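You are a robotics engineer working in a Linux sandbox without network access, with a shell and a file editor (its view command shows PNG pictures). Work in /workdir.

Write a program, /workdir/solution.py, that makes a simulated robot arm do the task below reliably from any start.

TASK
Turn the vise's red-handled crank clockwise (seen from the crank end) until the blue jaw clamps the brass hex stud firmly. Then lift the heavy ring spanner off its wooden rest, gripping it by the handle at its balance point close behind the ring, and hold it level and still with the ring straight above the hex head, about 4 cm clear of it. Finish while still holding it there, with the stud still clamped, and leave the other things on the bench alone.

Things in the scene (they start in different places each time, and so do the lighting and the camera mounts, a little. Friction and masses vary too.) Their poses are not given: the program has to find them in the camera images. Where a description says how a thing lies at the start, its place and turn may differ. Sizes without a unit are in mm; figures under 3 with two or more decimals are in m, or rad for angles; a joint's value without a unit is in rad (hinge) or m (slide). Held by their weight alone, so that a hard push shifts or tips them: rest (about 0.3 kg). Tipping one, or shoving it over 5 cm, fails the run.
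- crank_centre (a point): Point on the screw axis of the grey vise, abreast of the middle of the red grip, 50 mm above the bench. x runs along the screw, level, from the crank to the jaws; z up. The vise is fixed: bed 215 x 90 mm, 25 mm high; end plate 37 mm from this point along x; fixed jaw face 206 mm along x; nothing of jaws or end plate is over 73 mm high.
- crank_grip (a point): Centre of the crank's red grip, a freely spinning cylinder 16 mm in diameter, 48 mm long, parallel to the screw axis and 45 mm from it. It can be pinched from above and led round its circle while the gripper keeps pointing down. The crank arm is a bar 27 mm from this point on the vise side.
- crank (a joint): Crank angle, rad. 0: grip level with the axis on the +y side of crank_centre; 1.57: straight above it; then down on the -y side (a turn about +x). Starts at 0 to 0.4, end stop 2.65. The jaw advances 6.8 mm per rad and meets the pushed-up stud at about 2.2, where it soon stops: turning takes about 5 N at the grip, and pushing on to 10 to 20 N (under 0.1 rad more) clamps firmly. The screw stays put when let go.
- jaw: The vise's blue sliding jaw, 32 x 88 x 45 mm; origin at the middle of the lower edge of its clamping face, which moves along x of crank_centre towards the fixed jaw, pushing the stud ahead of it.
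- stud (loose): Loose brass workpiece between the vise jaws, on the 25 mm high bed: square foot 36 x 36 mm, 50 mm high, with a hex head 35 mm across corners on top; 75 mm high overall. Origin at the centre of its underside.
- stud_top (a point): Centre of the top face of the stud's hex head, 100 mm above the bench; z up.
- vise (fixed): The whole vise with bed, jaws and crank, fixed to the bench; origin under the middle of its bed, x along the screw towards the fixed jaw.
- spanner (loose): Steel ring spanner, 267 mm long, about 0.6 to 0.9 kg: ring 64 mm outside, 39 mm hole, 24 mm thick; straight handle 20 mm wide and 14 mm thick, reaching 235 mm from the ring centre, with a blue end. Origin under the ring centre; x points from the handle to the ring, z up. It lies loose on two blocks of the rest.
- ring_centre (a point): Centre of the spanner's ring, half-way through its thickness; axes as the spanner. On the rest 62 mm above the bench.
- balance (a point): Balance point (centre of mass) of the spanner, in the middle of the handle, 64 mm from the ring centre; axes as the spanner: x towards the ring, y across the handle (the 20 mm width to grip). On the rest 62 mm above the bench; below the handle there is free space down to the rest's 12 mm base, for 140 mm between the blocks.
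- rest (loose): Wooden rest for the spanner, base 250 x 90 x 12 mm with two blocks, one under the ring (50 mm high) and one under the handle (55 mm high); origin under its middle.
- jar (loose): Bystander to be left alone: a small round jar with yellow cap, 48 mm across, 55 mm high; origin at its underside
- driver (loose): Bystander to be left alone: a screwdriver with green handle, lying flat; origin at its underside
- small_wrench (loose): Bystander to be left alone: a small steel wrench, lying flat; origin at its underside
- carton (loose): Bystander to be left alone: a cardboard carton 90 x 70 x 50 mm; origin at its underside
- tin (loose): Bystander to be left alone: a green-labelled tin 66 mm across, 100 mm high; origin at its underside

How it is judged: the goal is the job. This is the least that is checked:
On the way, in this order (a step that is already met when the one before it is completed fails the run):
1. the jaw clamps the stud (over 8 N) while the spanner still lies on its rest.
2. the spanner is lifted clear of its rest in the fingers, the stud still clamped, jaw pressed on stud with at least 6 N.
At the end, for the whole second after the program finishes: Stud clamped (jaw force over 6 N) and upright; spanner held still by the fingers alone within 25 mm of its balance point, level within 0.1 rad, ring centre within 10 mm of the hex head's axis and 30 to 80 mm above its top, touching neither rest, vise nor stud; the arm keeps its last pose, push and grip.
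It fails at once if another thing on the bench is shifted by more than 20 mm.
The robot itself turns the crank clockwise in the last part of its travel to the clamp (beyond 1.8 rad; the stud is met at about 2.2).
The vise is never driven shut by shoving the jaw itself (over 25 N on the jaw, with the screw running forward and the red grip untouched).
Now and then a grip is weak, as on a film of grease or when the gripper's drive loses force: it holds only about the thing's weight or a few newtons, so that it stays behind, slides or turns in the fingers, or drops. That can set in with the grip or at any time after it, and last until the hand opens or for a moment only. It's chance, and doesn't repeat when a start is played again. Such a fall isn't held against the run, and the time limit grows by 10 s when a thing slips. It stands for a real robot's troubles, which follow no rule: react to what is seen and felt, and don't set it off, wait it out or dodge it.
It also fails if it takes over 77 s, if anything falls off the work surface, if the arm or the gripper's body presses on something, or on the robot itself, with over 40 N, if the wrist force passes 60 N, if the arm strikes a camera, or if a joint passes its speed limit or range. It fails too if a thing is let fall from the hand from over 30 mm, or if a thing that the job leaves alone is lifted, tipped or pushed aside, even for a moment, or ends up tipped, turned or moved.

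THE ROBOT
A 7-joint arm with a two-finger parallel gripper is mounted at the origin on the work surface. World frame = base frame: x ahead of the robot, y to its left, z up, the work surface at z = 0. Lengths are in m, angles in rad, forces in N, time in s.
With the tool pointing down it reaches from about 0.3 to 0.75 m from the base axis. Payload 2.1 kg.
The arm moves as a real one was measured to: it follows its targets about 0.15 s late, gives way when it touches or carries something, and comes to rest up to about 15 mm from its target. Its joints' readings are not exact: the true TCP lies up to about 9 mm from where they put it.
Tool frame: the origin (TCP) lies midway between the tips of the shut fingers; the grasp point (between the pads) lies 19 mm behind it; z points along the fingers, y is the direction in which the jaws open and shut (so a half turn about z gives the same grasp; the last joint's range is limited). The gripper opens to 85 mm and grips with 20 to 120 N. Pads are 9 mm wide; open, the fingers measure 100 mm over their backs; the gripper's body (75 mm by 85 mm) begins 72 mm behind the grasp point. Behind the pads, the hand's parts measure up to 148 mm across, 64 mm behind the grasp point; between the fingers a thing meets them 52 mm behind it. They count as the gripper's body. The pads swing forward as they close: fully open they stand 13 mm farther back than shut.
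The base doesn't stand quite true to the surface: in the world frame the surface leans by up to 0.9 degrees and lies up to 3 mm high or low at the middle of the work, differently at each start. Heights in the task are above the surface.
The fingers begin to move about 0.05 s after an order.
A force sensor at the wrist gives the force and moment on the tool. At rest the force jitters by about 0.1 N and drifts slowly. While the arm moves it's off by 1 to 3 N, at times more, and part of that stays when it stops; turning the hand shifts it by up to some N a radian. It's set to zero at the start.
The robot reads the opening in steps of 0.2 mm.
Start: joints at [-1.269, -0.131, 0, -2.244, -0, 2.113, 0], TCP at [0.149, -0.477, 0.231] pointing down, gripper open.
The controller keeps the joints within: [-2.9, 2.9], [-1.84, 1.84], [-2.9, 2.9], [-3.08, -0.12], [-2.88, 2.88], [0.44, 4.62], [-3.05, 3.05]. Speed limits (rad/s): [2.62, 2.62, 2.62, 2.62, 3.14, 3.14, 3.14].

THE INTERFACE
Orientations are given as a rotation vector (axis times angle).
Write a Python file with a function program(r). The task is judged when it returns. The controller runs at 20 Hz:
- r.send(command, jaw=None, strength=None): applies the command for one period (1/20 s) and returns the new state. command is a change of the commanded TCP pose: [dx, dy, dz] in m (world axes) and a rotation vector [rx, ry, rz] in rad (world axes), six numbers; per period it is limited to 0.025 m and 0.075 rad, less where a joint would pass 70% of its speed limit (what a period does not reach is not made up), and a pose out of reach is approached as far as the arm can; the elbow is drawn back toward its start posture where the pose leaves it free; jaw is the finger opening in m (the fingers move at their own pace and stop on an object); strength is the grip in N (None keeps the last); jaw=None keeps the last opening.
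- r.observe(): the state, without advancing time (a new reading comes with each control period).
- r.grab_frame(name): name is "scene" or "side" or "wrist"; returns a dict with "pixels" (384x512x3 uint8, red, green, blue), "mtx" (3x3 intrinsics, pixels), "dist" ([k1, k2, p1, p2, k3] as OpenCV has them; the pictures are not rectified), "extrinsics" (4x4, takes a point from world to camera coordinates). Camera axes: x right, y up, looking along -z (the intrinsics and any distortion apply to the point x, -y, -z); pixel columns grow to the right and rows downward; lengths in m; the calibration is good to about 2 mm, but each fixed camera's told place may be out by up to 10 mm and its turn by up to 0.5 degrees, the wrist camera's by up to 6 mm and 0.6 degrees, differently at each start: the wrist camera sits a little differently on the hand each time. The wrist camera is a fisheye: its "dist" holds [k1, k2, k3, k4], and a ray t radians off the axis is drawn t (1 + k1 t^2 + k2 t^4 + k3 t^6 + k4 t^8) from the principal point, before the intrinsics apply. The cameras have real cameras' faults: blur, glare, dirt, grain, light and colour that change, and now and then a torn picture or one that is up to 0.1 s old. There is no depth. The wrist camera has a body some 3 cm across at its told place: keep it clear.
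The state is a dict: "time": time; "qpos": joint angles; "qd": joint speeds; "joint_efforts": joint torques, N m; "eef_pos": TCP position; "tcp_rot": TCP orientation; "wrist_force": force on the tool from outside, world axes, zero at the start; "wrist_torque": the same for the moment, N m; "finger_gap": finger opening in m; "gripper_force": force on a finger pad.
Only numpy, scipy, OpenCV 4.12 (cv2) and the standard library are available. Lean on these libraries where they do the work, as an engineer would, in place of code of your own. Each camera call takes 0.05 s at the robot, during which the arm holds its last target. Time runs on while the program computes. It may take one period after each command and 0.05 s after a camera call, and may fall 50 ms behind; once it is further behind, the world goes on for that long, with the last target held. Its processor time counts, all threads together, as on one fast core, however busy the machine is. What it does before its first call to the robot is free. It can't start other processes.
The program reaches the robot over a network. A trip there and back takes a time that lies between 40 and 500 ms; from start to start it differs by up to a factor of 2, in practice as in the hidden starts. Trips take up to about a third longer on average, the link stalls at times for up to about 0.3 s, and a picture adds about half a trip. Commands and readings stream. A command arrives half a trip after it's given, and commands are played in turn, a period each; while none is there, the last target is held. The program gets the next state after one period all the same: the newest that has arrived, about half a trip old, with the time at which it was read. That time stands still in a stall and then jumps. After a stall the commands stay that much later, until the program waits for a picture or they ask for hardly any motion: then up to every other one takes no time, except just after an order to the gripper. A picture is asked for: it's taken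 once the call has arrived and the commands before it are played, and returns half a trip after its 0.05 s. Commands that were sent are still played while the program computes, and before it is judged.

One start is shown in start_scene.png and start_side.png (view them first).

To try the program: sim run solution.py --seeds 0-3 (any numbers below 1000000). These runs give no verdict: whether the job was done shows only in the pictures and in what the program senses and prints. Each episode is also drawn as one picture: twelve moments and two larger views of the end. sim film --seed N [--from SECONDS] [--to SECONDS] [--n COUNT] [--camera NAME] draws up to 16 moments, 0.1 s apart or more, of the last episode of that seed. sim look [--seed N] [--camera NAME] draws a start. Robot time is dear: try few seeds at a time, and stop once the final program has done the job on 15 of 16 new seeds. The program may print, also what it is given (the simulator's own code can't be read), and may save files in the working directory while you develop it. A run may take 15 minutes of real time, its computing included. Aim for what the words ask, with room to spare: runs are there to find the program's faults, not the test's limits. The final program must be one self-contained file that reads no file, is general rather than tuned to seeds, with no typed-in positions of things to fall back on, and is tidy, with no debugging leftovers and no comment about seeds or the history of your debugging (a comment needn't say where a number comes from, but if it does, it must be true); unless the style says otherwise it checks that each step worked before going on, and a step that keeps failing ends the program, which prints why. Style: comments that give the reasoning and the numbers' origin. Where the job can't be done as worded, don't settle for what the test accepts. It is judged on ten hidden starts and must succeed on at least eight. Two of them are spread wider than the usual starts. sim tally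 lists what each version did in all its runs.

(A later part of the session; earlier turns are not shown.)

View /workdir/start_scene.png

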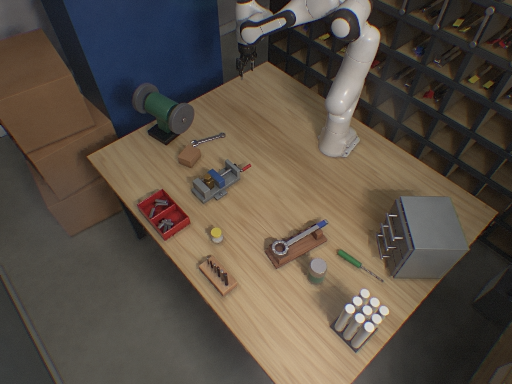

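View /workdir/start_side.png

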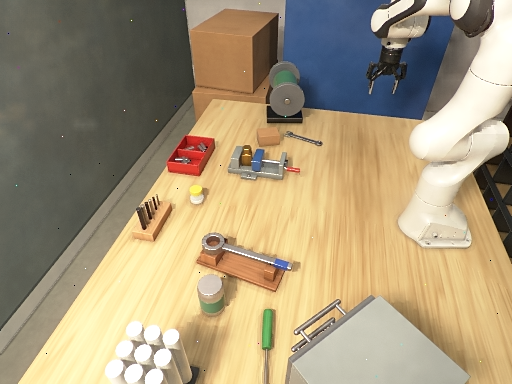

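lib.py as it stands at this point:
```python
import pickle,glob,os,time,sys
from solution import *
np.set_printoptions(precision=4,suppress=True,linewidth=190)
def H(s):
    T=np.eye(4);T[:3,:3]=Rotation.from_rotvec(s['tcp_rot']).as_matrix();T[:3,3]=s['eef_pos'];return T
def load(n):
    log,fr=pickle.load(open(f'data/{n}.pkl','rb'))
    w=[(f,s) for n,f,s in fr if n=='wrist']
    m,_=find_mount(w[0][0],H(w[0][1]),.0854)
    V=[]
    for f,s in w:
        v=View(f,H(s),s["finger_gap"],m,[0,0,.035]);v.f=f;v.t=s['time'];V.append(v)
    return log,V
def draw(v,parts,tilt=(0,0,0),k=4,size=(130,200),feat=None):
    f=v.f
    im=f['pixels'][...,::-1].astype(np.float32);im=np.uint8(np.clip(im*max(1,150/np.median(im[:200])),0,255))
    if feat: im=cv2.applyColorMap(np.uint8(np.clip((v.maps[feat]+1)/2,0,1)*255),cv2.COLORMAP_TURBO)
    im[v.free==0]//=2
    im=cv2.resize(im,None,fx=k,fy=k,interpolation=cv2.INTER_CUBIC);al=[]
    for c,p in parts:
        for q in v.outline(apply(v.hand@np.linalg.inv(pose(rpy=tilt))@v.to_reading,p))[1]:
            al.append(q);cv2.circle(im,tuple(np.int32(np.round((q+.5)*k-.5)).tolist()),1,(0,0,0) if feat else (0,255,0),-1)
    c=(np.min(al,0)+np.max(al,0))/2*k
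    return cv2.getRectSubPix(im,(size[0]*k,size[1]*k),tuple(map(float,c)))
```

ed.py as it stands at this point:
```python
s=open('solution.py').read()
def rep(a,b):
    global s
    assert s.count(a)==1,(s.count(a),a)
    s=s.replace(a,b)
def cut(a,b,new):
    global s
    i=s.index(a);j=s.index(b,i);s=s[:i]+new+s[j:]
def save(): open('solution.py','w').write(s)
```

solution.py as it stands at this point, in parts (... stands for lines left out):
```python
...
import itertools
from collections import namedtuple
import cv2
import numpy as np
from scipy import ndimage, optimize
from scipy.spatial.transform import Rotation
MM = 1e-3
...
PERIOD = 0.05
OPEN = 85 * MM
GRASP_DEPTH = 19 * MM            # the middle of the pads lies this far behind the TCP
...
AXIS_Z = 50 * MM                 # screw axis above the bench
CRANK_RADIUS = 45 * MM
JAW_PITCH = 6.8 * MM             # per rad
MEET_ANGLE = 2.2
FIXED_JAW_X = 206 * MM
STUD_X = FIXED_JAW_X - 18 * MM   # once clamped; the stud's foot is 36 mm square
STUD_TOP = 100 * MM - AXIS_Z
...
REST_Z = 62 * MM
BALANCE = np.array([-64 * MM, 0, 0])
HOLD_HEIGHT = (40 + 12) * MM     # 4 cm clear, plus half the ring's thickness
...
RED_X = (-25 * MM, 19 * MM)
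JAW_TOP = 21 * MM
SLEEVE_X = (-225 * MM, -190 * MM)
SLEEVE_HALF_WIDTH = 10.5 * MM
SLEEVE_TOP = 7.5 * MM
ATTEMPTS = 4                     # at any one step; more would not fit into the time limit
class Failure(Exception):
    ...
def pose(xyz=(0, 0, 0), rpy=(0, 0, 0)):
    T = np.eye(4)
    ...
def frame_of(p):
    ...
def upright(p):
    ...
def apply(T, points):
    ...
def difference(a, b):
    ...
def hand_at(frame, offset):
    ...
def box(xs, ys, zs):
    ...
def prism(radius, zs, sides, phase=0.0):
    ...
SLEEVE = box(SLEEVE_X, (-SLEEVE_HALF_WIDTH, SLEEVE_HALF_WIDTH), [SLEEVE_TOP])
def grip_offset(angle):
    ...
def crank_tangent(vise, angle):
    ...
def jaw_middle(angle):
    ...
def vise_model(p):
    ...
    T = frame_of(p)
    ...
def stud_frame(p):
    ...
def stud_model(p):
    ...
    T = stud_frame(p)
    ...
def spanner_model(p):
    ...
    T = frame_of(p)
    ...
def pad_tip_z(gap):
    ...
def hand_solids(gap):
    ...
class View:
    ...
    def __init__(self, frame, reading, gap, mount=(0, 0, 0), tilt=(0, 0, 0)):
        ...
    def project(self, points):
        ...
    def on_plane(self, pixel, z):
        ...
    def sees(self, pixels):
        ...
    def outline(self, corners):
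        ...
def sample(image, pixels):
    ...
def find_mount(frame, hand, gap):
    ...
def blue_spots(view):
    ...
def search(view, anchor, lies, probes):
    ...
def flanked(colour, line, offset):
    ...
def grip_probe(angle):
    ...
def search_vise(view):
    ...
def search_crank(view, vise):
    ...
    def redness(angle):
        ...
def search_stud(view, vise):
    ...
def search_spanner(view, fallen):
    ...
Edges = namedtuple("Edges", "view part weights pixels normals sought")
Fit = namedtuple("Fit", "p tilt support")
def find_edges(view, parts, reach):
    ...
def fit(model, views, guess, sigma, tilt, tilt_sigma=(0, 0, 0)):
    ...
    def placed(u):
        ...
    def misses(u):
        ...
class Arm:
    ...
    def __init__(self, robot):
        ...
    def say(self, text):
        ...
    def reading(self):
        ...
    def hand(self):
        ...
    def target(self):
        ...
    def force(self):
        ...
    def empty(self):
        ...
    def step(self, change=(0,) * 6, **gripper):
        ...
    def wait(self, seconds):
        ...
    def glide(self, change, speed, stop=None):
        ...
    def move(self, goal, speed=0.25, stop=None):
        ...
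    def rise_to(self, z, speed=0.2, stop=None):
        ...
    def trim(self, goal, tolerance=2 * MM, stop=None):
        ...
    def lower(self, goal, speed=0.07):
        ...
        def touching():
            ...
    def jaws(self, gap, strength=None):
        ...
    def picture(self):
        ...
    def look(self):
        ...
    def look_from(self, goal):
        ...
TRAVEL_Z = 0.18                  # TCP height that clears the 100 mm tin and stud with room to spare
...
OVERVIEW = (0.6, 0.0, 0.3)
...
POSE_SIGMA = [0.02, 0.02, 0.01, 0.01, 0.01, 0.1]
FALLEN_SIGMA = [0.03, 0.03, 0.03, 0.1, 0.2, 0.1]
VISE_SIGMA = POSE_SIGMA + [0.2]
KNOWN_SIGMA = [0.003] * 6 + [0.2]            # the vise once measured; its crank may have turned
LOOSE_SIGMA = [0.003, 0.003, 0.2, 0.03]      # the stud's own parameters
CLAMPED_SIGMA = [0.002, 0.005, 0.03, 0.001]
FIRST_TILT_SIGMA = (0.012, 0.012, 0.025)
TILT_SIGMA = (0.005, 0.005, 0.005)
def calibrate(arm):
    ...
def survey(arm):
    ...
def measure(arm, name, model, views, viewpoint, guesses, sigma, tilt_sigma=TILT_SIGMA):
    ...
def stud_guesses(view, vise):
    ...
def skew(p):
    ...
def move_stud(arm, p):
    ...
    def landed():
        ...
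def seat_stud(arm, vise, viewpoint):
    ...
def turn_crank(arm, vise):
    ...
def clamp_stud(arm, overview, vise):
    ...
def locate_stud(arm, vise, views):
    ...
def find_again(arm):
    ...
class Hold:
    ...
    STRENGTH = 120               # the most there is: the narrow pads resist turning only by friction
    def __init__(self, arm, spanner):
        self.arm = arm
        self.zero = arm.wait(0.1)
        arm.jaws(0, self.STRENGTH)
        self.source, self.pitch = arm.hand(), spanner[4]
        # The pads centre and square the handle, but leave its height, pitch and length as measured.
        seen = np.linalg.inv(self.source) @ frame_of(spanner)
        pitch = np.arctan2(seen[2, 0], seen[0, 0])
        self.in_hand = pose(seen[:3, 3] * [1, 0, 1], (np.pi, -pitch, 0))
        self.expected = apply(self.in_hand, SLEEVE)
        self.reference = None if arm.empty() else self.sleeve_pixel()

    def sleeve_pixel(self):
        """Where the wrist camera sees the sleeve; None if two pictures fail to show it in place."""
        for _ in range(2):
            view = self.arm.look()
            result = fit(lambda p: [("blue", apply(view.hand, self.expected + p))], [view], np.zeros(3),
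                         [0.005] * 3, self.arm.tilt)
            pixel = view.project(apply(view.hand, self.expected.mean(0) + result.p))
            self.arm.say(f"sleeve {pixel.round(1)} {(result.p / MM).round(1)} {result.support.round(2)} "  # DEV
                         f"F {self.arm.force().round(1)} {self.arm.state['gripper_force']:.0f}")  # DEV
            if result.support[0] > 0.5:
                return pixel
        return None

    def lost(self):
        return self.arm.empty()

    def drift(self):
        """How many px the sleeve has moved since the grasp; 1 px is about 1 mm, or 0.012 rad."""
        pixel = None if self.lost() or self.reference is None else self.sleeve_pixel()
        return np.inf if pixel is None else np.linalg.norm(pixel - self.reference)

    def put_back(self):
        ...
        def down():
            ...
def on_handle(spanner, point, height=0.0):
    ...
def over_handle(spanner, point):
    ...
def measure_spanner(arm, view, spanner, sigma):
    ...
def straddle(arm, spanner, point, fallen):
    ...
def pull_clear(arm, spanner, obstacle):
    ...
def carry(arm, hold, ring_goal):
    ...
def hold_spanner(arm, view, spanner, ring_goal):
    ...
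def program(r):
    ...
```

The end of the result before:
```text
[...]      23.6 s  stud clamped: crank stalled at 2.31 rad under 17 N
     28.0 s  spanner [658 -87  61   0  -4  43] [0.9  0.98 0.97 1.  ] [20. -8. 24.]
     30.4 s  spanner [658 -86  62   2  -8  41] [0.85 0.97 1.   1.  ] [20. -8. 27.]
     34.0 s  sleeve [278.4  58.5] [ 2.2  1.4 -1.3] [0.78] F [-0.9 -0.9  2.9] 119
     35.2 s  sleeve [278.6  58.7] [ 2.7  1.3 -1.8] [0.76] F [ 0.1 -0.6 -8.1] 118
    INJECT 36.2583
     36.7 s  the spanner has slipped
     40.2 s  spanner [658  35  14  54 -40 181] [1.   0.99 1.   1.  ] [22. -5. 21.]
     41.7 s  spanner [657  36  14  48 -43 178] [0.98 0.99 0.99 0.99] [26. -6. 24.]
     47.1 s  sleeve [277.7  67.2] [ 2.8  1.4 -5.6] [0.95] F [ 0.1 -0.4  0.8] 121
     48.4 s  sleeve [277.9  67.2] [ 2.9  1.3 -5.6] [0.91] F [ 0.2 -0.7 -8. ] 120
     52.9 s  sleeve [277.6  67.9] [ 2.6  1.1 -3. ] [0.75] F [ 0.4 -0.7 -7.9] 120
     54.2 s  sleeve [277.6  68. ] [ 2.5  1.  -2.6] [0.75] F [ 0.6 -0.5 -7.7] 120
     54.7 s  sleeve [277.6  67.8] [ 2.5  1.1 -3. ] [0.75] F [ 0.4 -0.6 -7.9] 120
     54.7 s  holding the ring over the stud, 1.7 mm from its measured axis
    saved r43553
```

```bash
cd /workdir; python3 - <<'E'
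from lib import *
log,V=load('r60348');vs=[v for v in V if v.t>39]
_,fr=pickle.load(open('data/r60348.pkl','rb'))
side=cv2.resize(fr[-2][1]['pixels'][180:330,130:280,::-1],(680,680),interpolation=cv2.INTER_CUBIC)
s=search_spanner(vs[0],True);print(s)
cv2.imwrite('m.png',np.hstack([draw(vs[0],spanner_model(s),(0,0,.035),4,(110,170)),draw(vs[1],spanner_model(s),(0,0,.035),4,(110,170)),draw(vs[1],spanner_model(s),(0,0,.035),4,(110,170),'steel'),side]))
E
```

View /workdir/m.png

```text
spanner score 0.5
[ 0.7064  0.1317  0.1122  0.     -0.2434 -0.1745]
```

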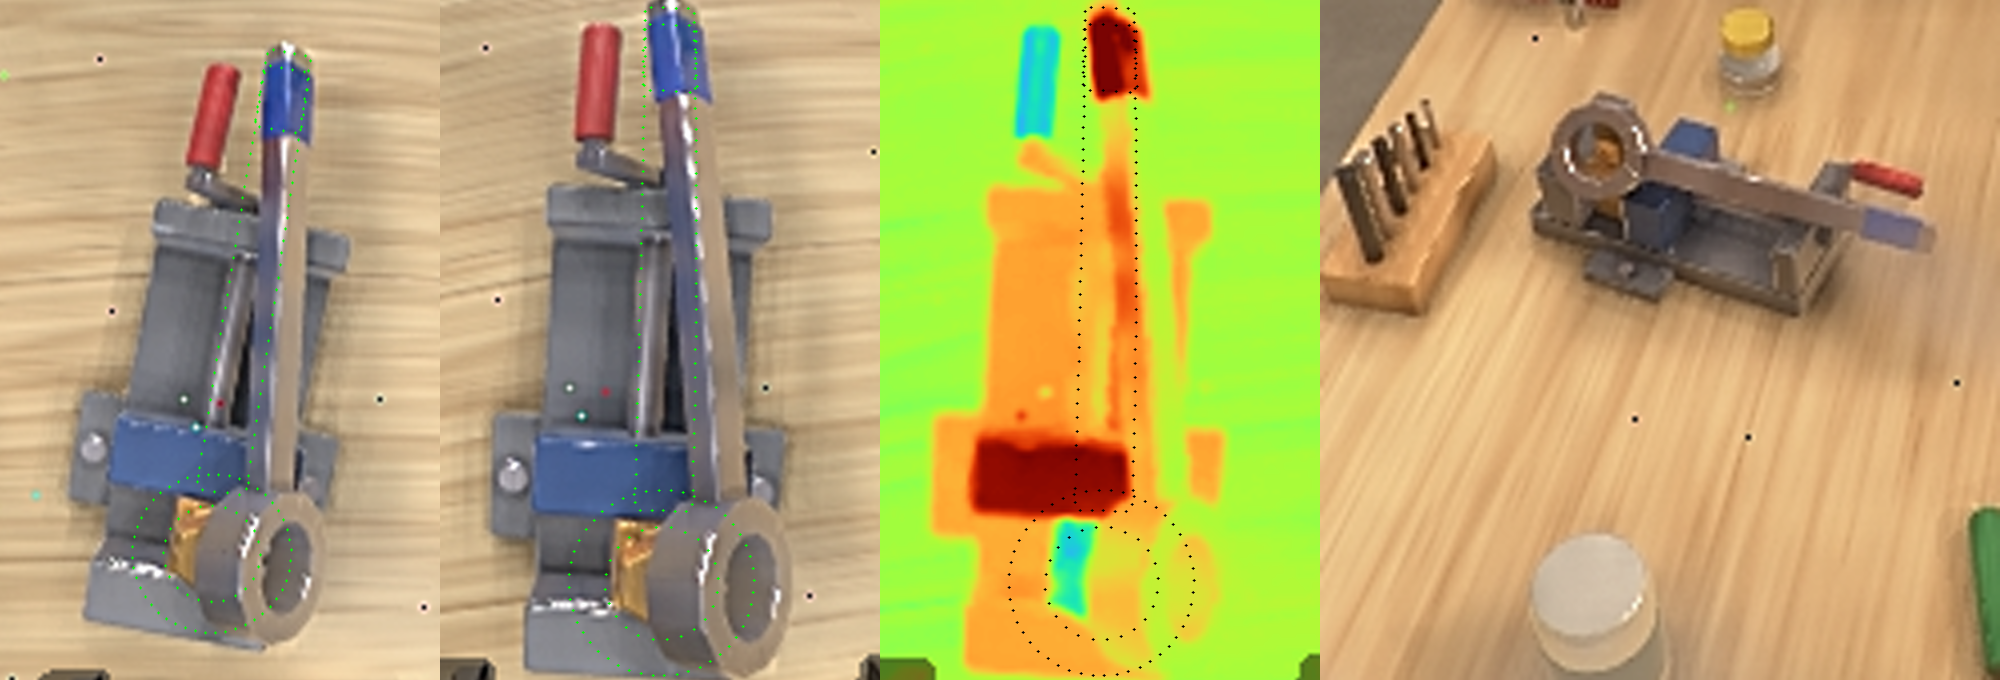

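```bash
cd /workdir; python3 - <<'E'
from ed import *
cut("    def sleeve_pixel(self):","    def lost(self):",'''    def sleeve_pixel(self):
        """Where the wrist camera sees the sleeve; None if two pictures fail to show it in place.

        After a good grasp it is within 5 px of where it is expected.
        """
        for _ in range(2):
            view = self.arm.look()
            expected = apply(view.hand @ self.in_hand, SLEEVE)
            result = fit(lambda shift: [("blue", expected + shift)], [view], np.zeros(3), [0.005] * 3, self.arm.tilt)
            pixel, expected_pixel = view.project(expected.mean(0) + [result.p, np.zeros(3)])
            self.arm.say(f"sleeve {pixel.round(1)} {(pixel - expected_pixel).round(1)} {result.support.round(2)} "  # DEV
                         f"F {self.arm.force().round(1)} {self.arm.state['gripper_force']:.0f}")  # DEV
            if result.support[0] > 0.45 and np.linalg.norm(pixel - expected_pixel) < 9:
                return pixel
        return None

''')
rep("        self.expected = apply(self.in_hand, SLEEVE)\n","")
save()
E
cat > fake.py <<'E'

_s = straddle; _n = [0]
def straddle(*a, **k):
    _n[0] += 1
    return _s(*a, **k) and _n[0] != 2
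E
(cat solution.py fake.py; echo "PLAN=[(120,58,3,.025)]"; cat inj.py rec.py) > dev.py; sim run dev.py --seeds 50-50 | grep -v "drawn\|printed\|score\|^1 run\| vise \[\|stud \[\|crank \["
```

```text
seed 50: ran (77.18 s, 2.58 s of it while the program computed)
  peaks (forces smoothed over 0.04 s; joint_speed as a share of its limit): {'wrist_N': 17.73, 'joint_speed': 0.47}
     23.8 s  stud clamped: crank stalled at 2.31 rad under 17 N
     28.0 s  spanner [658 -87  61   0  -4  41] [0.98 0.99 0.97 1.  ] [19. -7. 25.]
     30.3 s  spanner [658 -87  62   1  -8  40] [0.89 0.98 0.98 0.96] [20. -6. 28.]
     33.9 s  sleeve [278.3  58.7] [-1.6  2. ] [0.76] F [-1.  -0.5  2.8] 119
     35.1 s  sleeve [278.4  58.5] [-1.6  1.8] [0.76] F [ 0.3 -0.5 -7.9] 118
    INJECT 36.15
     36.6 s  the spanner has slipped
     40.2 s  spanner [656  68  13  51 -39 398] [1.   0.98 1.   0.98] [23. -7. 20.]
     41.8 s  spanner [655  68  15  59 -45 398] [0.94 0.99 0.97 0.97] [27. -7. 21.]
     46.0 s  the fingers cannot get down to the balance point
     60.9 s  spanner [673  13  13  18 -24 381] [0.97 0.99 0.94 0.98] [24. -9. 22.]
     62.4 s  spanner [672  14  14  29 -44 381] [0.89 0.99 0.97 0.93] [25. -8. 22.]
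     67.6 s  sleeve [277.   66.3] [-1.5  1.7] [0.93] F [-0.1  0.1  0.4] 121
     68.8 s  sleeve [277.2  66.2] [-1.5  2. ] [0.86] F [ 0.3 -0.6 -7.9] 120
     73.5 s  sleeve [277.   66.9] [-1.4  2.3] [0.73] F [ 0.2 -0.7 -7.7] 120
     74.8 s  sleeve [277.  67.] [-1.3  2.4] [0.75] F [ 0.4 -0.7 -7.9] 120
     75.3 s  sleeve [277.  67.] [-1.4  2.4] [0.75] F [ 0.3 -0.8 -7.7] 120
     75.3 s  holding the ring over the stud, 0.4 mm from its measured axis
    saved r43553
```

```bash
cd /workdir; cp solution.py solution_dev.py; sed -i '/# DEV$/d' solution.py; python3 -m pyflakes solution.py 2>&1 | head; awk 'length>120' solution.py; wc -l solution.py; sed -n '/^class Arm/,$p' solution.py
```

```text
946 solution.py
class Arm:
    """Smooth moves and pictures. A `stop` is asked every period, and ends a move when true."""

    def __init__(self, robot):
        self.robot = robot
        self.state = robot.observe()
        self.command = self.reading()
        # Real hand against reported hand. Pictures of the bench from several places showed this
        # robot's yaw reading to be about 0.035 rad out; the fits refine all three angles.
        self.tilt = np.array([0, 0, 0.035])
        self.mount = np.zeros(3)     # real camera against told camera, tool axes

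    def say(self, text):
        print(f"{self.state['time']:5.1f} s  {text}")

    def reading(self):
        T = pose(self.state["eef_pos"])
        T[:3, :3] = Rotation.from_rotvec(self.state["tcp_rot"]).as_matrix()
        return T

    def hand(self):
        return self.reading() @ pose(rpy=self.tilt)

    def target(self):
        return self.command @ pose(rpy=self.tilt)

    def force(self):
        return np.asarray(self.state["wrist_force"])

    def empty(self):
        """Whether the shut fingers hold nothing: squeezed, the 16 mm grip still reads 12 mm."""
        return self.state["finger_gap"] < 7 * MM

    def step(self, change=(0,) * 6, **gripper):
        self.command[:3, 3] += change[:3]
        self.command[:3, :3] = Rotation.from_rotvec(change[3:]).as_matrix() @ self.command[:3, :3]
        self.state = self.robot.send(np.asarray(change, float), **gripper)

    def wait(self, seconds):
        """Hold the target; returns the mean wrist force meanwhile."""
        forces = []
        for _ in range(round(seconds / PERIOD)):
            self.step()
            forces.append(self.force())
        return np.mean(forces, axis=0)

    def glide(self, change, speed, stop=None):
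        """Shift the target by `change` at a mean `speed`, accelerating at 1 m/s^2 at most."""
        length = np.linalg.norm(change[:3])
        seconds = max(length / speed, np.sqrt(length * np.pi ** 2 / 2), np.linalg.norm(change[3:]) / 0.8)
        progress = 0.5 - 0.5 * np.cos(np.linspace(0, np.pi, int(seconds / PERIOD) + 2))
        for share in np.diff(progress):
            self.step(change * share)
            if stop and stop():
                return False
        return True

    def move(self, goal, speed=0.25, stop=None):
        return self.glide(difference(self.target(), goal), speed, stop)

    def rise_to(self, z, speed=0.2, stop=None):
        return self.glide(np.array([0, 0, max(z - self.command[2, 3], 0), 0, 0, 0]), speed, stop)

    def trim(self, goal, tolerance=2 * MM, stop=None):
        """Work off what joint friction and load leave of a move (some 5 mm), for up to 2 s.

        Lag and link add up to about 5 periods, hence the gain of 0.12 a period. The joints stick
        and then slip, so each axis is left alone once within tolerance: pushing on makes it hunt.
        """
        band = np.array([tolerance, tolerance, 2.5 * MM, 0.025, 0.025, 0.02])
        for i in range(40):
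            if stop and stop():
                return False
            error = difference(self.hand(), goal)
            error[np.abs(error) < band] = 0
            if i < 6:            # the arm is still catching up with the move before
                self.step()
            elif error.any():
                self.step(0.12 * error)
            else:
                break
        return True

    def lower(self, goal, speed=0.07):
        """Go down to `goal` with an empty hand. Stops, and returns False, on touching anything."""
        zero = self.wait(0.1)

        def touching():
            return np.linalg.norm(self.force() - zero) > 5       # moving alone gives up to 3 N

        if self.move(goal, speed, touching) and self.trim(goal, stop=touching):
            return True
        self.move(self.hand(), 0.1)
        return False

    def jaws(self, gap, strength=None):
        """Order an opening and wait until the fingers have stopped."""
        self.step(jaw=gap, strength=strength)
        readings = []
        while len(readings) < 30:
            previous = self.state["time"]
            self.step()
            if self.state["time"] > previous:                    # a stalled link repeats old readings
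                readings.append(self.state["finger_gap"])
            if len(readings) >= 7 and np.ptp(readings[-4:]) < 0.5 * MM:
                return

    def picture(self):
        """Let the arm come to rest, since a picture may be 0.1 s old, and take one."""
        self.wait(0.3)
        for _ in range(20):
            if np.abs(self.state["qd"]).max() < 0.015:
                break
            self.step()
        frame = self.robot.grab_frame("wrist")
        self.state = self.robot.observe()
        return frame, self.reading(), self.state["finger_gap"]

    def look(self):
        return View(*self.picture(), self.mount, self.tilt)

    def look_from(self, goal):
        """A viewpoint need not be exact, so it is drawn in to 0.72 m, inside the given reach."""
        goal = goal.copy()
        goal[:2, 3] *= min(1, 0.72 / np.linalg.norm(goal[:2, 3]))
        self.move(goal)
        return self.look()


# ------------------------------------------------------------------- steps

TRAVEL_Z = 0.18                  # TCP height that clears the 100 mm tin and stud with room to spare
# From here the fisheye takes in the bench from 0.3 to 0.75 m ahead, clear of the fingers.
OVERVIEW = (0.6, 0.0, 0.3)

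# How far a rough pose may be out. The bench leans by up to 0.9 degrees (given).
POSE_SIGMA = [0.02, 0.02, 0.01, 0.01, 0.01, 0.1]
FALLEN_SIGMA = [0.03, 0.03, 0.03, 0.1, 0.2, 0.1]
VISE_SIGMA = POSE_SIGMA + [0.2]
KNOWN_SIGMA = [0.003] * 6 + [0.2]            # the vise once measured; its crank may have turned
LOOSE_SIGMA = [0.003, 0.003, 0.2, 0.03]      # the stud's own parameters
CLAMPED_SIGMA = [0.002, 0.005, 0.03, 0.001]
FIRST_TILT_SIGMA = (0.012, 0.012, 0.025)
TILT_SIGMA = (0.005, 0.005, 0.005)


def calibrate(arm):
    for _ in range(ATTEMPTS):
        arm.mount, score = find_mount(*arm.picture())
        if score > 0.4:          # a match scores 0.5 to 0.75
            return
    raise Failure("the finger pads cannot be made out in the wrist picture")


def survey(arm):
    """Rough poses of the vise and the spanner, and the picture that they come from."""
    for sideways in (0, 0.08, -0.08, 0):     # another place moves dirt and glare off the things
        view = arm.look_from(hand_at(pose(OVERVIEW), (0, sideways, 0)))
        vise, spanner = search_vise(view), search_spanner(view, fallen=False)
        if vise is not None and spanner is not None:
            return view, vise, spanner
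    raise Failure(f"the {'vise' if vise is None else 'spanner'} is not to be seen on the bench")


def measure(arm, name, model, views, viewpoint, guesses, sigma, tilt_sigma=TILT_SIGMA):
    """Add a picture from `viewpoint` to `views` and fit the model to them all.

    `guesses` gives the parameters to start from, once there is a picture to look at.
    A picture that does not bear the model out (torn, glare) is taken again from a little higher.
    """
    for attempt in range(ATTEMPTS):
        view = arm.look_from(pose((0, 0, 0.015 * attempt)) @ viewpoint)
        results = [fit(model, views + [view], guess, sigma, arm.tilt, tilt_sigma) for guess in guesses(view)]
        best = max(results, key=lambda result: result.support.mean(), default=None)
        if best and best.support[0] > 0.5 and best.support.mean() > 0.5:
            views.append(view)
            arm.tilt = best.tilt
            return best.p
    raise Failure(f"the {name} cannot be made out in the pictures")


def stud_guesses(view, vise):
    """The square foot looks the same after a quarter turn, but the hex does not: try both."""
    stud = search_stud(view, vise)
    return [] if stud is None else [np.r_[vise, stud + [0, 0, turn], 0.015] for turn in (0, np.pi / 2)]


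def skew(p):
    """How far the stud's foot is turned from square with the jaws."""
    return (p[9] + np.pi / 4) % (np.pi / 2) - np.pi / 4


def move_stud(arm, p):
    """Lift the stud over the sliding jaw and stand it square in the middle of the gap.

    The fingers take the foot by its sides, 17 mm below its top, which also squares it to the hand.
    """
    vise, height = upright(p), STUD_TOP - 42 * MM
    arm.step(jaw=0.056)          # 10 mm to spare on each side
    if not arm.lower(hand_at(vise @ pose((p[7], p[8], 0), (0, 0, skew(p))), (0, 0, height))):
        return
    arm.jaws(0, 60)
    offset = apply(np.linalg.inv(arm.hand()), stud_frame(p)[:3, 3])[0]
    middle = (jaw_middle(p[6]) + 16 * MM + FIXED_JAW_X) / 2
    high, ready, down = (hand_at(vise, (middle - offset, 0, height + lift)) for lift in (0.075, 0.058, -0.002))
    # The jaws stand 48 mm above the bed. The gap leaves only 6 mm on each side, so the hand is
    # trimmed just above them, already on its way down: reversing shifts it by the joints' friction.
    arm.rise_to(high[2, 3], 0.06)
    if arm.empty():
        return
    arm.move(high, 0.15)
    arm.move(ready, 0.05)
    arm.trim(ready, 1.5 * MM)
    zero = arm.wait(0.1)

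    def landed():
        return arm.force()[2] - zero[2] > 7      # the stud's 6 N of weight has come off the hand

    if arm.glide(difference(ready, down) * 1.15, 0.04, landed):
        arm.wait(0.3)
    arm.move(arm.hand(), 0.1)
    arm.jaws(0.056)


def seat_stud(arm, vise, viewpoint):
    """Make sure that the stud stands between the jaws; it may start behind the sliding one."""
    for _ in range(ATTEMPTS):
        seen = []
        p = measure(arm, "stud", stud_model, seen, viewpoint, lambda view: stud_guesses(view, vise),
                    KNOWN_SIGMA + LOOSE_SIGMA, (0, 0, 0))
        # The whole foot must be on the 88 mm jaw, and square enough for the jaw to turn it true.
        if p[7] > jaw_middle(p[6]) and abs(p[8]) < 26 * MM and abs(skew(p)) < 0.35:
            return
        arm.say("the stud is not ready between the jaws: moving it there")
        hover = hand_at(upright(p) @ pose((p[7], p[8], 0), (0, 0, skew(p))), (0, 0, STUD_TOP + 0.03))
        move_stud(arm, measure(arm, "stud", stud_model, seen, hover, lambda _: [p], KNOWN_SIGMA + LOOSE_SIGMA))
        arm.rise_to(vise[2] + 0.09, 0.1)
        arm.step(jaw=OPEN)
    raise Failure("the stud could not be stood between the jaws")


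def turn_crank(arm, vise):
    """Pinch the grip, lead it round until it stalls, let go. Returns the last push, or None.

    The target moves at a speed proportional to (wanted - actual) force, with 18 N wanted along
    the circle and none across it. So the hand follows the real circle, and when the jaw meets
    the stud the push rises to the upper part of the given 10 to 20 N. The gain of 2.5 mm/s per N
    suits the arm, which was measured to yield some 550 N/m. The force lags the target by up to
    0.5 s, so the hand slows to 10 mm/s before the stud is met, or the push would overshoot.
    """
    gain = 2.5 * MM
    frame = upright(vise)
    zero = arm.wait(0.15)
    slack = difference(arm.hand(), arm.target())
    arm.jaws(0, 80)
    start, firm, result = arm.hand()[:3, 3], [], None
    for _ in range(round(16 / PERIOD)):      # twice what the turn takes
        _, y, z = grip_offset(vise[6]) + (arm.hand()[:3, 3] - start) @ frame[:3, :3]
        angle = np.arctan2(z, y)
        if arm.empty() or angle > 2.55:      # off the grip, or sliding along it
            break
        tangent = crank_tangent(vise, angle)
        push = zero - arm.force()
        along = push @ tangent
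        firm = firm + [angle] if along > 15 else []
        if len(firm) >= 8 and angle - firm[-8] < 0.02:           # pushing hard, and going nowhere
            result = push
            break
        speed = min(gain * (18 - along), np.interp(angle, (1.4, 1.8), (30 * MM, 10 * MM)))
        velocity = speed * tangent - gain * (push - along * tangent)
        arm.step(np.r_[velocity * PERIOD, 0, 0, 0])
    # Take the push off first, or the arm would spring forward on letting go.
    arm.glide(difference(arm.target(), arm.hand()) + slack, 0.06)
    arm.wait(0.15)
    arm.jaws(0.045)
    return result


def clamp_stud(arm, overview, vise):
    """Turn the crank until the stud is clamped; returns the vise's parameters and a view of it."""
    viewpoint = hand_at(upright(vise), (0.14, 0, 0.13))          # shows the whole vise between the fingers
    vise = measure(arm, "vise", vise_model, [overview], viewpoint, lambda _: [vise], VISE_SIGMA, FIRST_TILT_SIGMA)
    seat_stud(arm, vise, viewpoint)
    for _ in range(ATTEMPTS):
        # From just above it only the grip shows, which corrects its place but says nothing of angles.
        hover = hand_at(upright(vise), grip_offset(vise[6]) + [0, 0, 0.05])
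        vise = measure(arm, "crank", lambda p: vise_model(p)[:1], [], hover, lambda _: [vise],
                       [0.003] * 3 + [0] * 4, (0, 0, 0))
        arm.step(jaw=0.045)      # 14 mm to spare on each side of the grip, and clear of its neighbours
        reached = arm.lower(hand_at(upright(vise), grip_offset(vise[6]) - [0, 0, GRASP_DEPTH]))
        push = turn_crank(arm, vise) if reached else None
        arm.rise_to(vise[2] + 0.1)
        arm.step(jaw=OPEN)

        # The fingers may have slid on the grip, so the camera says where the crank really is.
        views = []
        vise = measure(arm, "vise", vise_model, views, hand_at(upright(vise), (STUD_X, 0, 0.13)),
                       lambda view: [np.r_[vise[:6], search_crank(view, vise)]], KNOWN_SIGMA, (0, 0, 0))
        along = 0 if push is None else push @ crank_tangent(vise, vise[6])
        # Stalled much earlier the stud is askew; much later, the crank is on its 2.65 end stop.
        if along > 12 and MEET_ANGLE - 0.15 < vise[6] < MEET_ANGLE + 0.3:
            arm.say(f"stud clamped: crank stalled at {vise[6]:.2f} rad under {along:.0f} N")
            return vise, views
        arm.say(f"not clamped yet: crank at {vise[6]:.2f} rad")
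    raise Failure("the crank could not be turned to a firm clamp")


def locate_stud(arm, vise, views):
    """Where the ring is to be held. The last picture is taken from where the hand will then be,
    so that the errors of the joint readings and the camera's place cancel."""
    viewpoint = hand_at(upright(vise), BALANCE + [STUD_X, 0, STUD_TOP + HOLD_HEIGHT - GRASP_DEPTH])
    stud = search_stud(views[-1], vise)
    if stud is None or abs(stud[0] - STUD_X) > 0.01:
        raise Failure("the crank has stalled, but the stud is not against the fixed jaw")
    # The foot is now square with the jaws, and stands 4 mm proud of them.
    guesses = [np.r_[vise, STUD_X, stud[1], turn, 4 * MM] for turn in (0, np.pi / 2)]
    p = measure(arm, "stud", stud_model, views, viewpoint, lambda _: guesses, VISE_SIGMA + CLAMPED_SIGMA)
    return pose(stud_frame(p)[:3, 3] + [0, 0, HOLD_HEIGHT], (0, 0, p[5]))


def find_again(arm):
    """Look for the spanner from above the place where the hand parted with it."""
    near = arm.hand()[:3, 3]
    arm.rise_to(TRAVEL_Z, 0.15)
    arm.step(jaw=OPEN)           # only now: wide open, the fingers might meet the spanner's neighbours
    for ahead, sideways in ((0.04, 0), (0.04, 0.1), (0.04, -0.1), (-0.05, 0)):
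        view = arm.look_from(hand_at(pose((*near[:2], 0.26)), (ahead, sideways, 0)))
        spanner = search_spanner(view, fallen=True)
        if spanner is not None:
            return view, spanner
    raise Failure("the spanner slipped out and cannot be found again")


class Hold:
    """The spanner in the shut fingers, and the checks that it stays put there."""

    STRENGTH = 120               # the most there is: the narrow pads resist turning only by friction

    def __init__(self, arm, spanner):
        self.arm = arm
        self.zero = arm.wait(0.1)
        arm.jaws(0, self.STRENGTH)
        self.source, self.pitch = arm.hand(), spanner[4]
        # The pads centre and square the handle, but leave its height, pitch and length as measured.
        seen = np.linalg.inv(self.source) @ frame_of(spanner)
        pitch = np.arctan2(seen[2, 0], seen[0, 0])
        self.in_hand = pose(seen[:3, 3] * [1, 0, 1], (np.pi, -pitch, 0))
        self.reference = None if arm.empty() else self.sleeve_pixel()

    def sleeve_pixel(self):
        """Where the wrist camera sees the sleeve; None if two pictures fail to show it in place.

        After a good grasp it is within 5 px of where it is expected.
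        """
        for _ in range(2):
            view = self.arm.look()
            expected = apply(view.hand @ self.in_hand, SLEEVE)
            result = fit(lambda shift: [("blue", expected + shift)], [view], np.zeros(3), [0.005] * 3, self.arm.tilt)
            pixel, expected_pixel = view.project(expected.mean(0) + [result.p, np.zeros(3)])
            if result.support[0] > 0.45 and np.linalg.norm(pixel - expected_pixel) < 9:
                return pixel
        return None

    def lost(self):
        return self.arm.empty()

    def drift(self):
        """How many px the sleeve has moved since the grasp; 1 px is about 1 mm, or 0.012 rad."""
        pixel = None if self.lost() or self.reference is None else self.sleeve_pixel()
        return np.inf if pixel is None else np.linalg.norm(pixel - self.reference)

    def put_back(self):
        """Set the spanner down where it was picked up, to grip it afresh."""
        arm = self.arm
        if np.linalg.norm(difference(arm.hand(), self.source)[:2]) > 0.02:
            clear = arm.command[2, 3] + 0.03                     # one end may be hanging low
            arm.rise_to(clear, 0.1, self.lost)
            above = self.source.copy()
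            above[2, 3] = clear
            if self.lost() or not arm.move(above, 0.15, self.lost):
                return

        def down():
            return self.lost() or arm.force()[2] > self.zero[2] + 3

        if arm.move(self.source, 0.05, down):
            arm.trim(self.source, stop=down)
        arm.move(arm.hand(), 0.1)
        arm.jaws(0.045)


def on_handle(spanner, point, height=0.0):
    """Hand pose with the TCP `height` above a point of the spanner, jaws across its handle.

    The hand tilts with a raised ring, but not with a lowered one: that would stretch the arm
    too far. Roll is left to the pads, which undo it in closing.
    """
    return hand_at(pose(apply(frame_of(spanner), point), (0, min(spanner[4], 0), spanner[5])), (0, 0, height))


def over_handle(spanner, point):
    """Just above a point of the spanner, with the fingertips higher than the 100 mm tin and stud."""
    return on_handle(spanner, point, max(0.045, 0.11 - apply(frame_of(spanner), point)[2]))


def measure_spanner(arm, view, spanner, sigma):
    """Refine a rough pose from above the ring and above the balance point, where the hand stays."""
    views = [view]
    over_ring = hand_at(upright(spanner), (-0.01, 0, max(TRAVEL_Z - spanner[2], 0.1)))
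    rough = measure(arm, "spanner", spanner_model, views, over_ring, lambda _: [spanner], sigma)
    return measure(arm, "spanner", spanner_model, views, over_handle(rough, BALANCE), lambda _: [rough], sigma)


def straddle(arm, spanner, point, fallen):
    """Lower the fingers round the handle at `point`; False if something is in their way.

    Only on the rest is there sure to be room. Elsewhere the fingers open less, leaving 7 mm on
    each side, and feel their way down.
    """
    arm.step(jaw=0.034 if fallen else 0.042)
    arm.wait(0.2)
    if arm.lower(on_handle(spanner, point, -GRASP_DEPTH), 0.035 if fallen else 0.07):
        return True
    # The fingertips are on something, such as the bench. They swing forward in closing, so back
    # off a little; it will do if they still reach the middle of the handle.
    deep_enough = arm.hand()[2, 3] < on_handle(spanner, point, -2 * MM)[2, 3]
    arm.rise_to(arm.target()[2, 3] + 4 * MM)
    arm.wait(0.3)
    return deep_enough


def pull_clear(arm, spanner, obstacle):
    """Drag a spanner that lies against the vise about 50 mm sideways by its tail, to make room."""
    tail = SLEEVE.mean(0) * [1, 1, 0]
    arm.move(over_handle(spanner, BALANCE), 0.1)
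    arm.move(over_handle(spanner, tail))
    arm.trim(over_handle(spanner, tail))
    if not straddle(arm, spanner, tail, fallen=True):
        return
    zero = arm.wait(0.1)
    arm.jaws(0, Hold.STRENGTH)
    across = upright(spanner)[:3, 1]
    away = across * np.sign(across @ (spanner[:3] - obstacle))
    # Sliding takes less than the spanner's 9 N of weight; much more means that it has met something.
    arm.glide(np.r_[0.06 * away + [0, 0, 4 * MM], 0, 0, 0], 0.04, lambda: abs((arm.force() - zero) @ away) > 12)
    arm.wait(0.2)
    arm.move(arm.hand(), 0.1)
    arm.jaws(0.034)


def carry(arm, hold, ring_goal):
    """Lift the spanner and bring the ring to its goal. False as soon as it is seen to slip."""
    limit = 3.0                  # px; what slip this lets pass is small against the given tolerances
    goal = ring_goal @ np.linalg.inv(hold.in_hand)
    if hold.reference is None:
        return False
    # A short lift first: a grip that fails here does no harm. The spanner weighs 6 N or more.
    if not arm.rise_to(arm.command[2, 3] + 0.03, 0.05, hold.lost) or hold.drift() > limit:
        return False
    if hold.zero[2] - arm.wait(0.1)[2] < 3:
        return False
    # The load makes the arm sag by about 10 mm, so the target runs that much higher.
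    raised = pose((0, 0, 0.01)) @ goal
    up_and_level = difference(arm.target(), raised) * [0, 0, 1, 1, 1, 0]
    if not (arm.glide(up_and_level, 0.12, hold.lost) and arm.move(raised, 0.17, hold.lost)):
        return False
    # Sticking joints may not allow the last millimetre, so each round asks for a little less.
    for allowed in np.array([2.5, 3.5, 4.5, 5.5]) * MM:
        if not arm.trim(goal, 1.5 * MM, hold.lost):
            return False
        before = hold.drift()
        if before > limit:
            return False
        error = difference(arm.hand() @ hold.in_hand, ring_goal)
        off, tipped = np.linalg.norm(error[:2]), np.linalg.norm(error[3:5])
        in_place = off < allowed and abs(error[2]) < 2 * allowed and tipped < 10 * allowed
        # A second picture tells a spanner at rest from one that is creeping; their noise is 0.2 px.
        if in_place and abs(hold.drift() - before) < 0.6:
            arm.say(f"holding the ring over the stud, {off / MM:.1f} mm from its measured axis")
            return True
    return False


def hold_spanner(arm, view, spanner, ring_goal):
    """Fetch the spanner and hold it at its goal, gripping it afresh whenever it slips."""
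    stud_tilt, level = arm.tilt, None
    arm.rise_to(TRAVEL_Z - 0.02)
    for attempt in range(ATTEMPTS):
        if attempt:
            view, spanner = find_again(arm)
        try:
            spanner = measure_spanner(arm, view, spanner, FALLEN_SIGMA if attempt else POSE_SIGMA)
        except Failure as failure:
            arm.say(str(failure))
            continue
        if not straddle(arm, spanner, BALANCE, fallen=attempt > 0):
            arm.say("the fingers cannot get down to the balance point")
            if spanner[2] < REST_Z / 2:
                pull_clear(arm, spanner, ring_goal[:3, 3])
            continue
        hold = Hold(arm, spanner)
        if level is None:        # it lay level on its rest, whatever pitch the readings make of that
            level = pose(rpy=(0, hold.pitch, 0))
        arm.tilt = stud_tilt     # the goal was measured with this tilt
        if carry(arm, hold, ring_goal @ level):
            return
        arm.say("the spanner has slipped")
        if not hold.lost():
            hold.put_back()
    raise Failure("the spanner could not be gripped and kept in the fingers")


def program(r):
    arm = Arm(r)
    try:
        calibrate(arm)
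        overview, vise, spanner = survey(arm)
        vise, views = clamp_stud(arm, overview, vise)
        ring_goal = locate_stud(arm, vise, views)
        hold_spanner(arm, overview, spanner, ring_goal)
    except Failure as failure:
        arm.say(f"giving up: {failure}")
```

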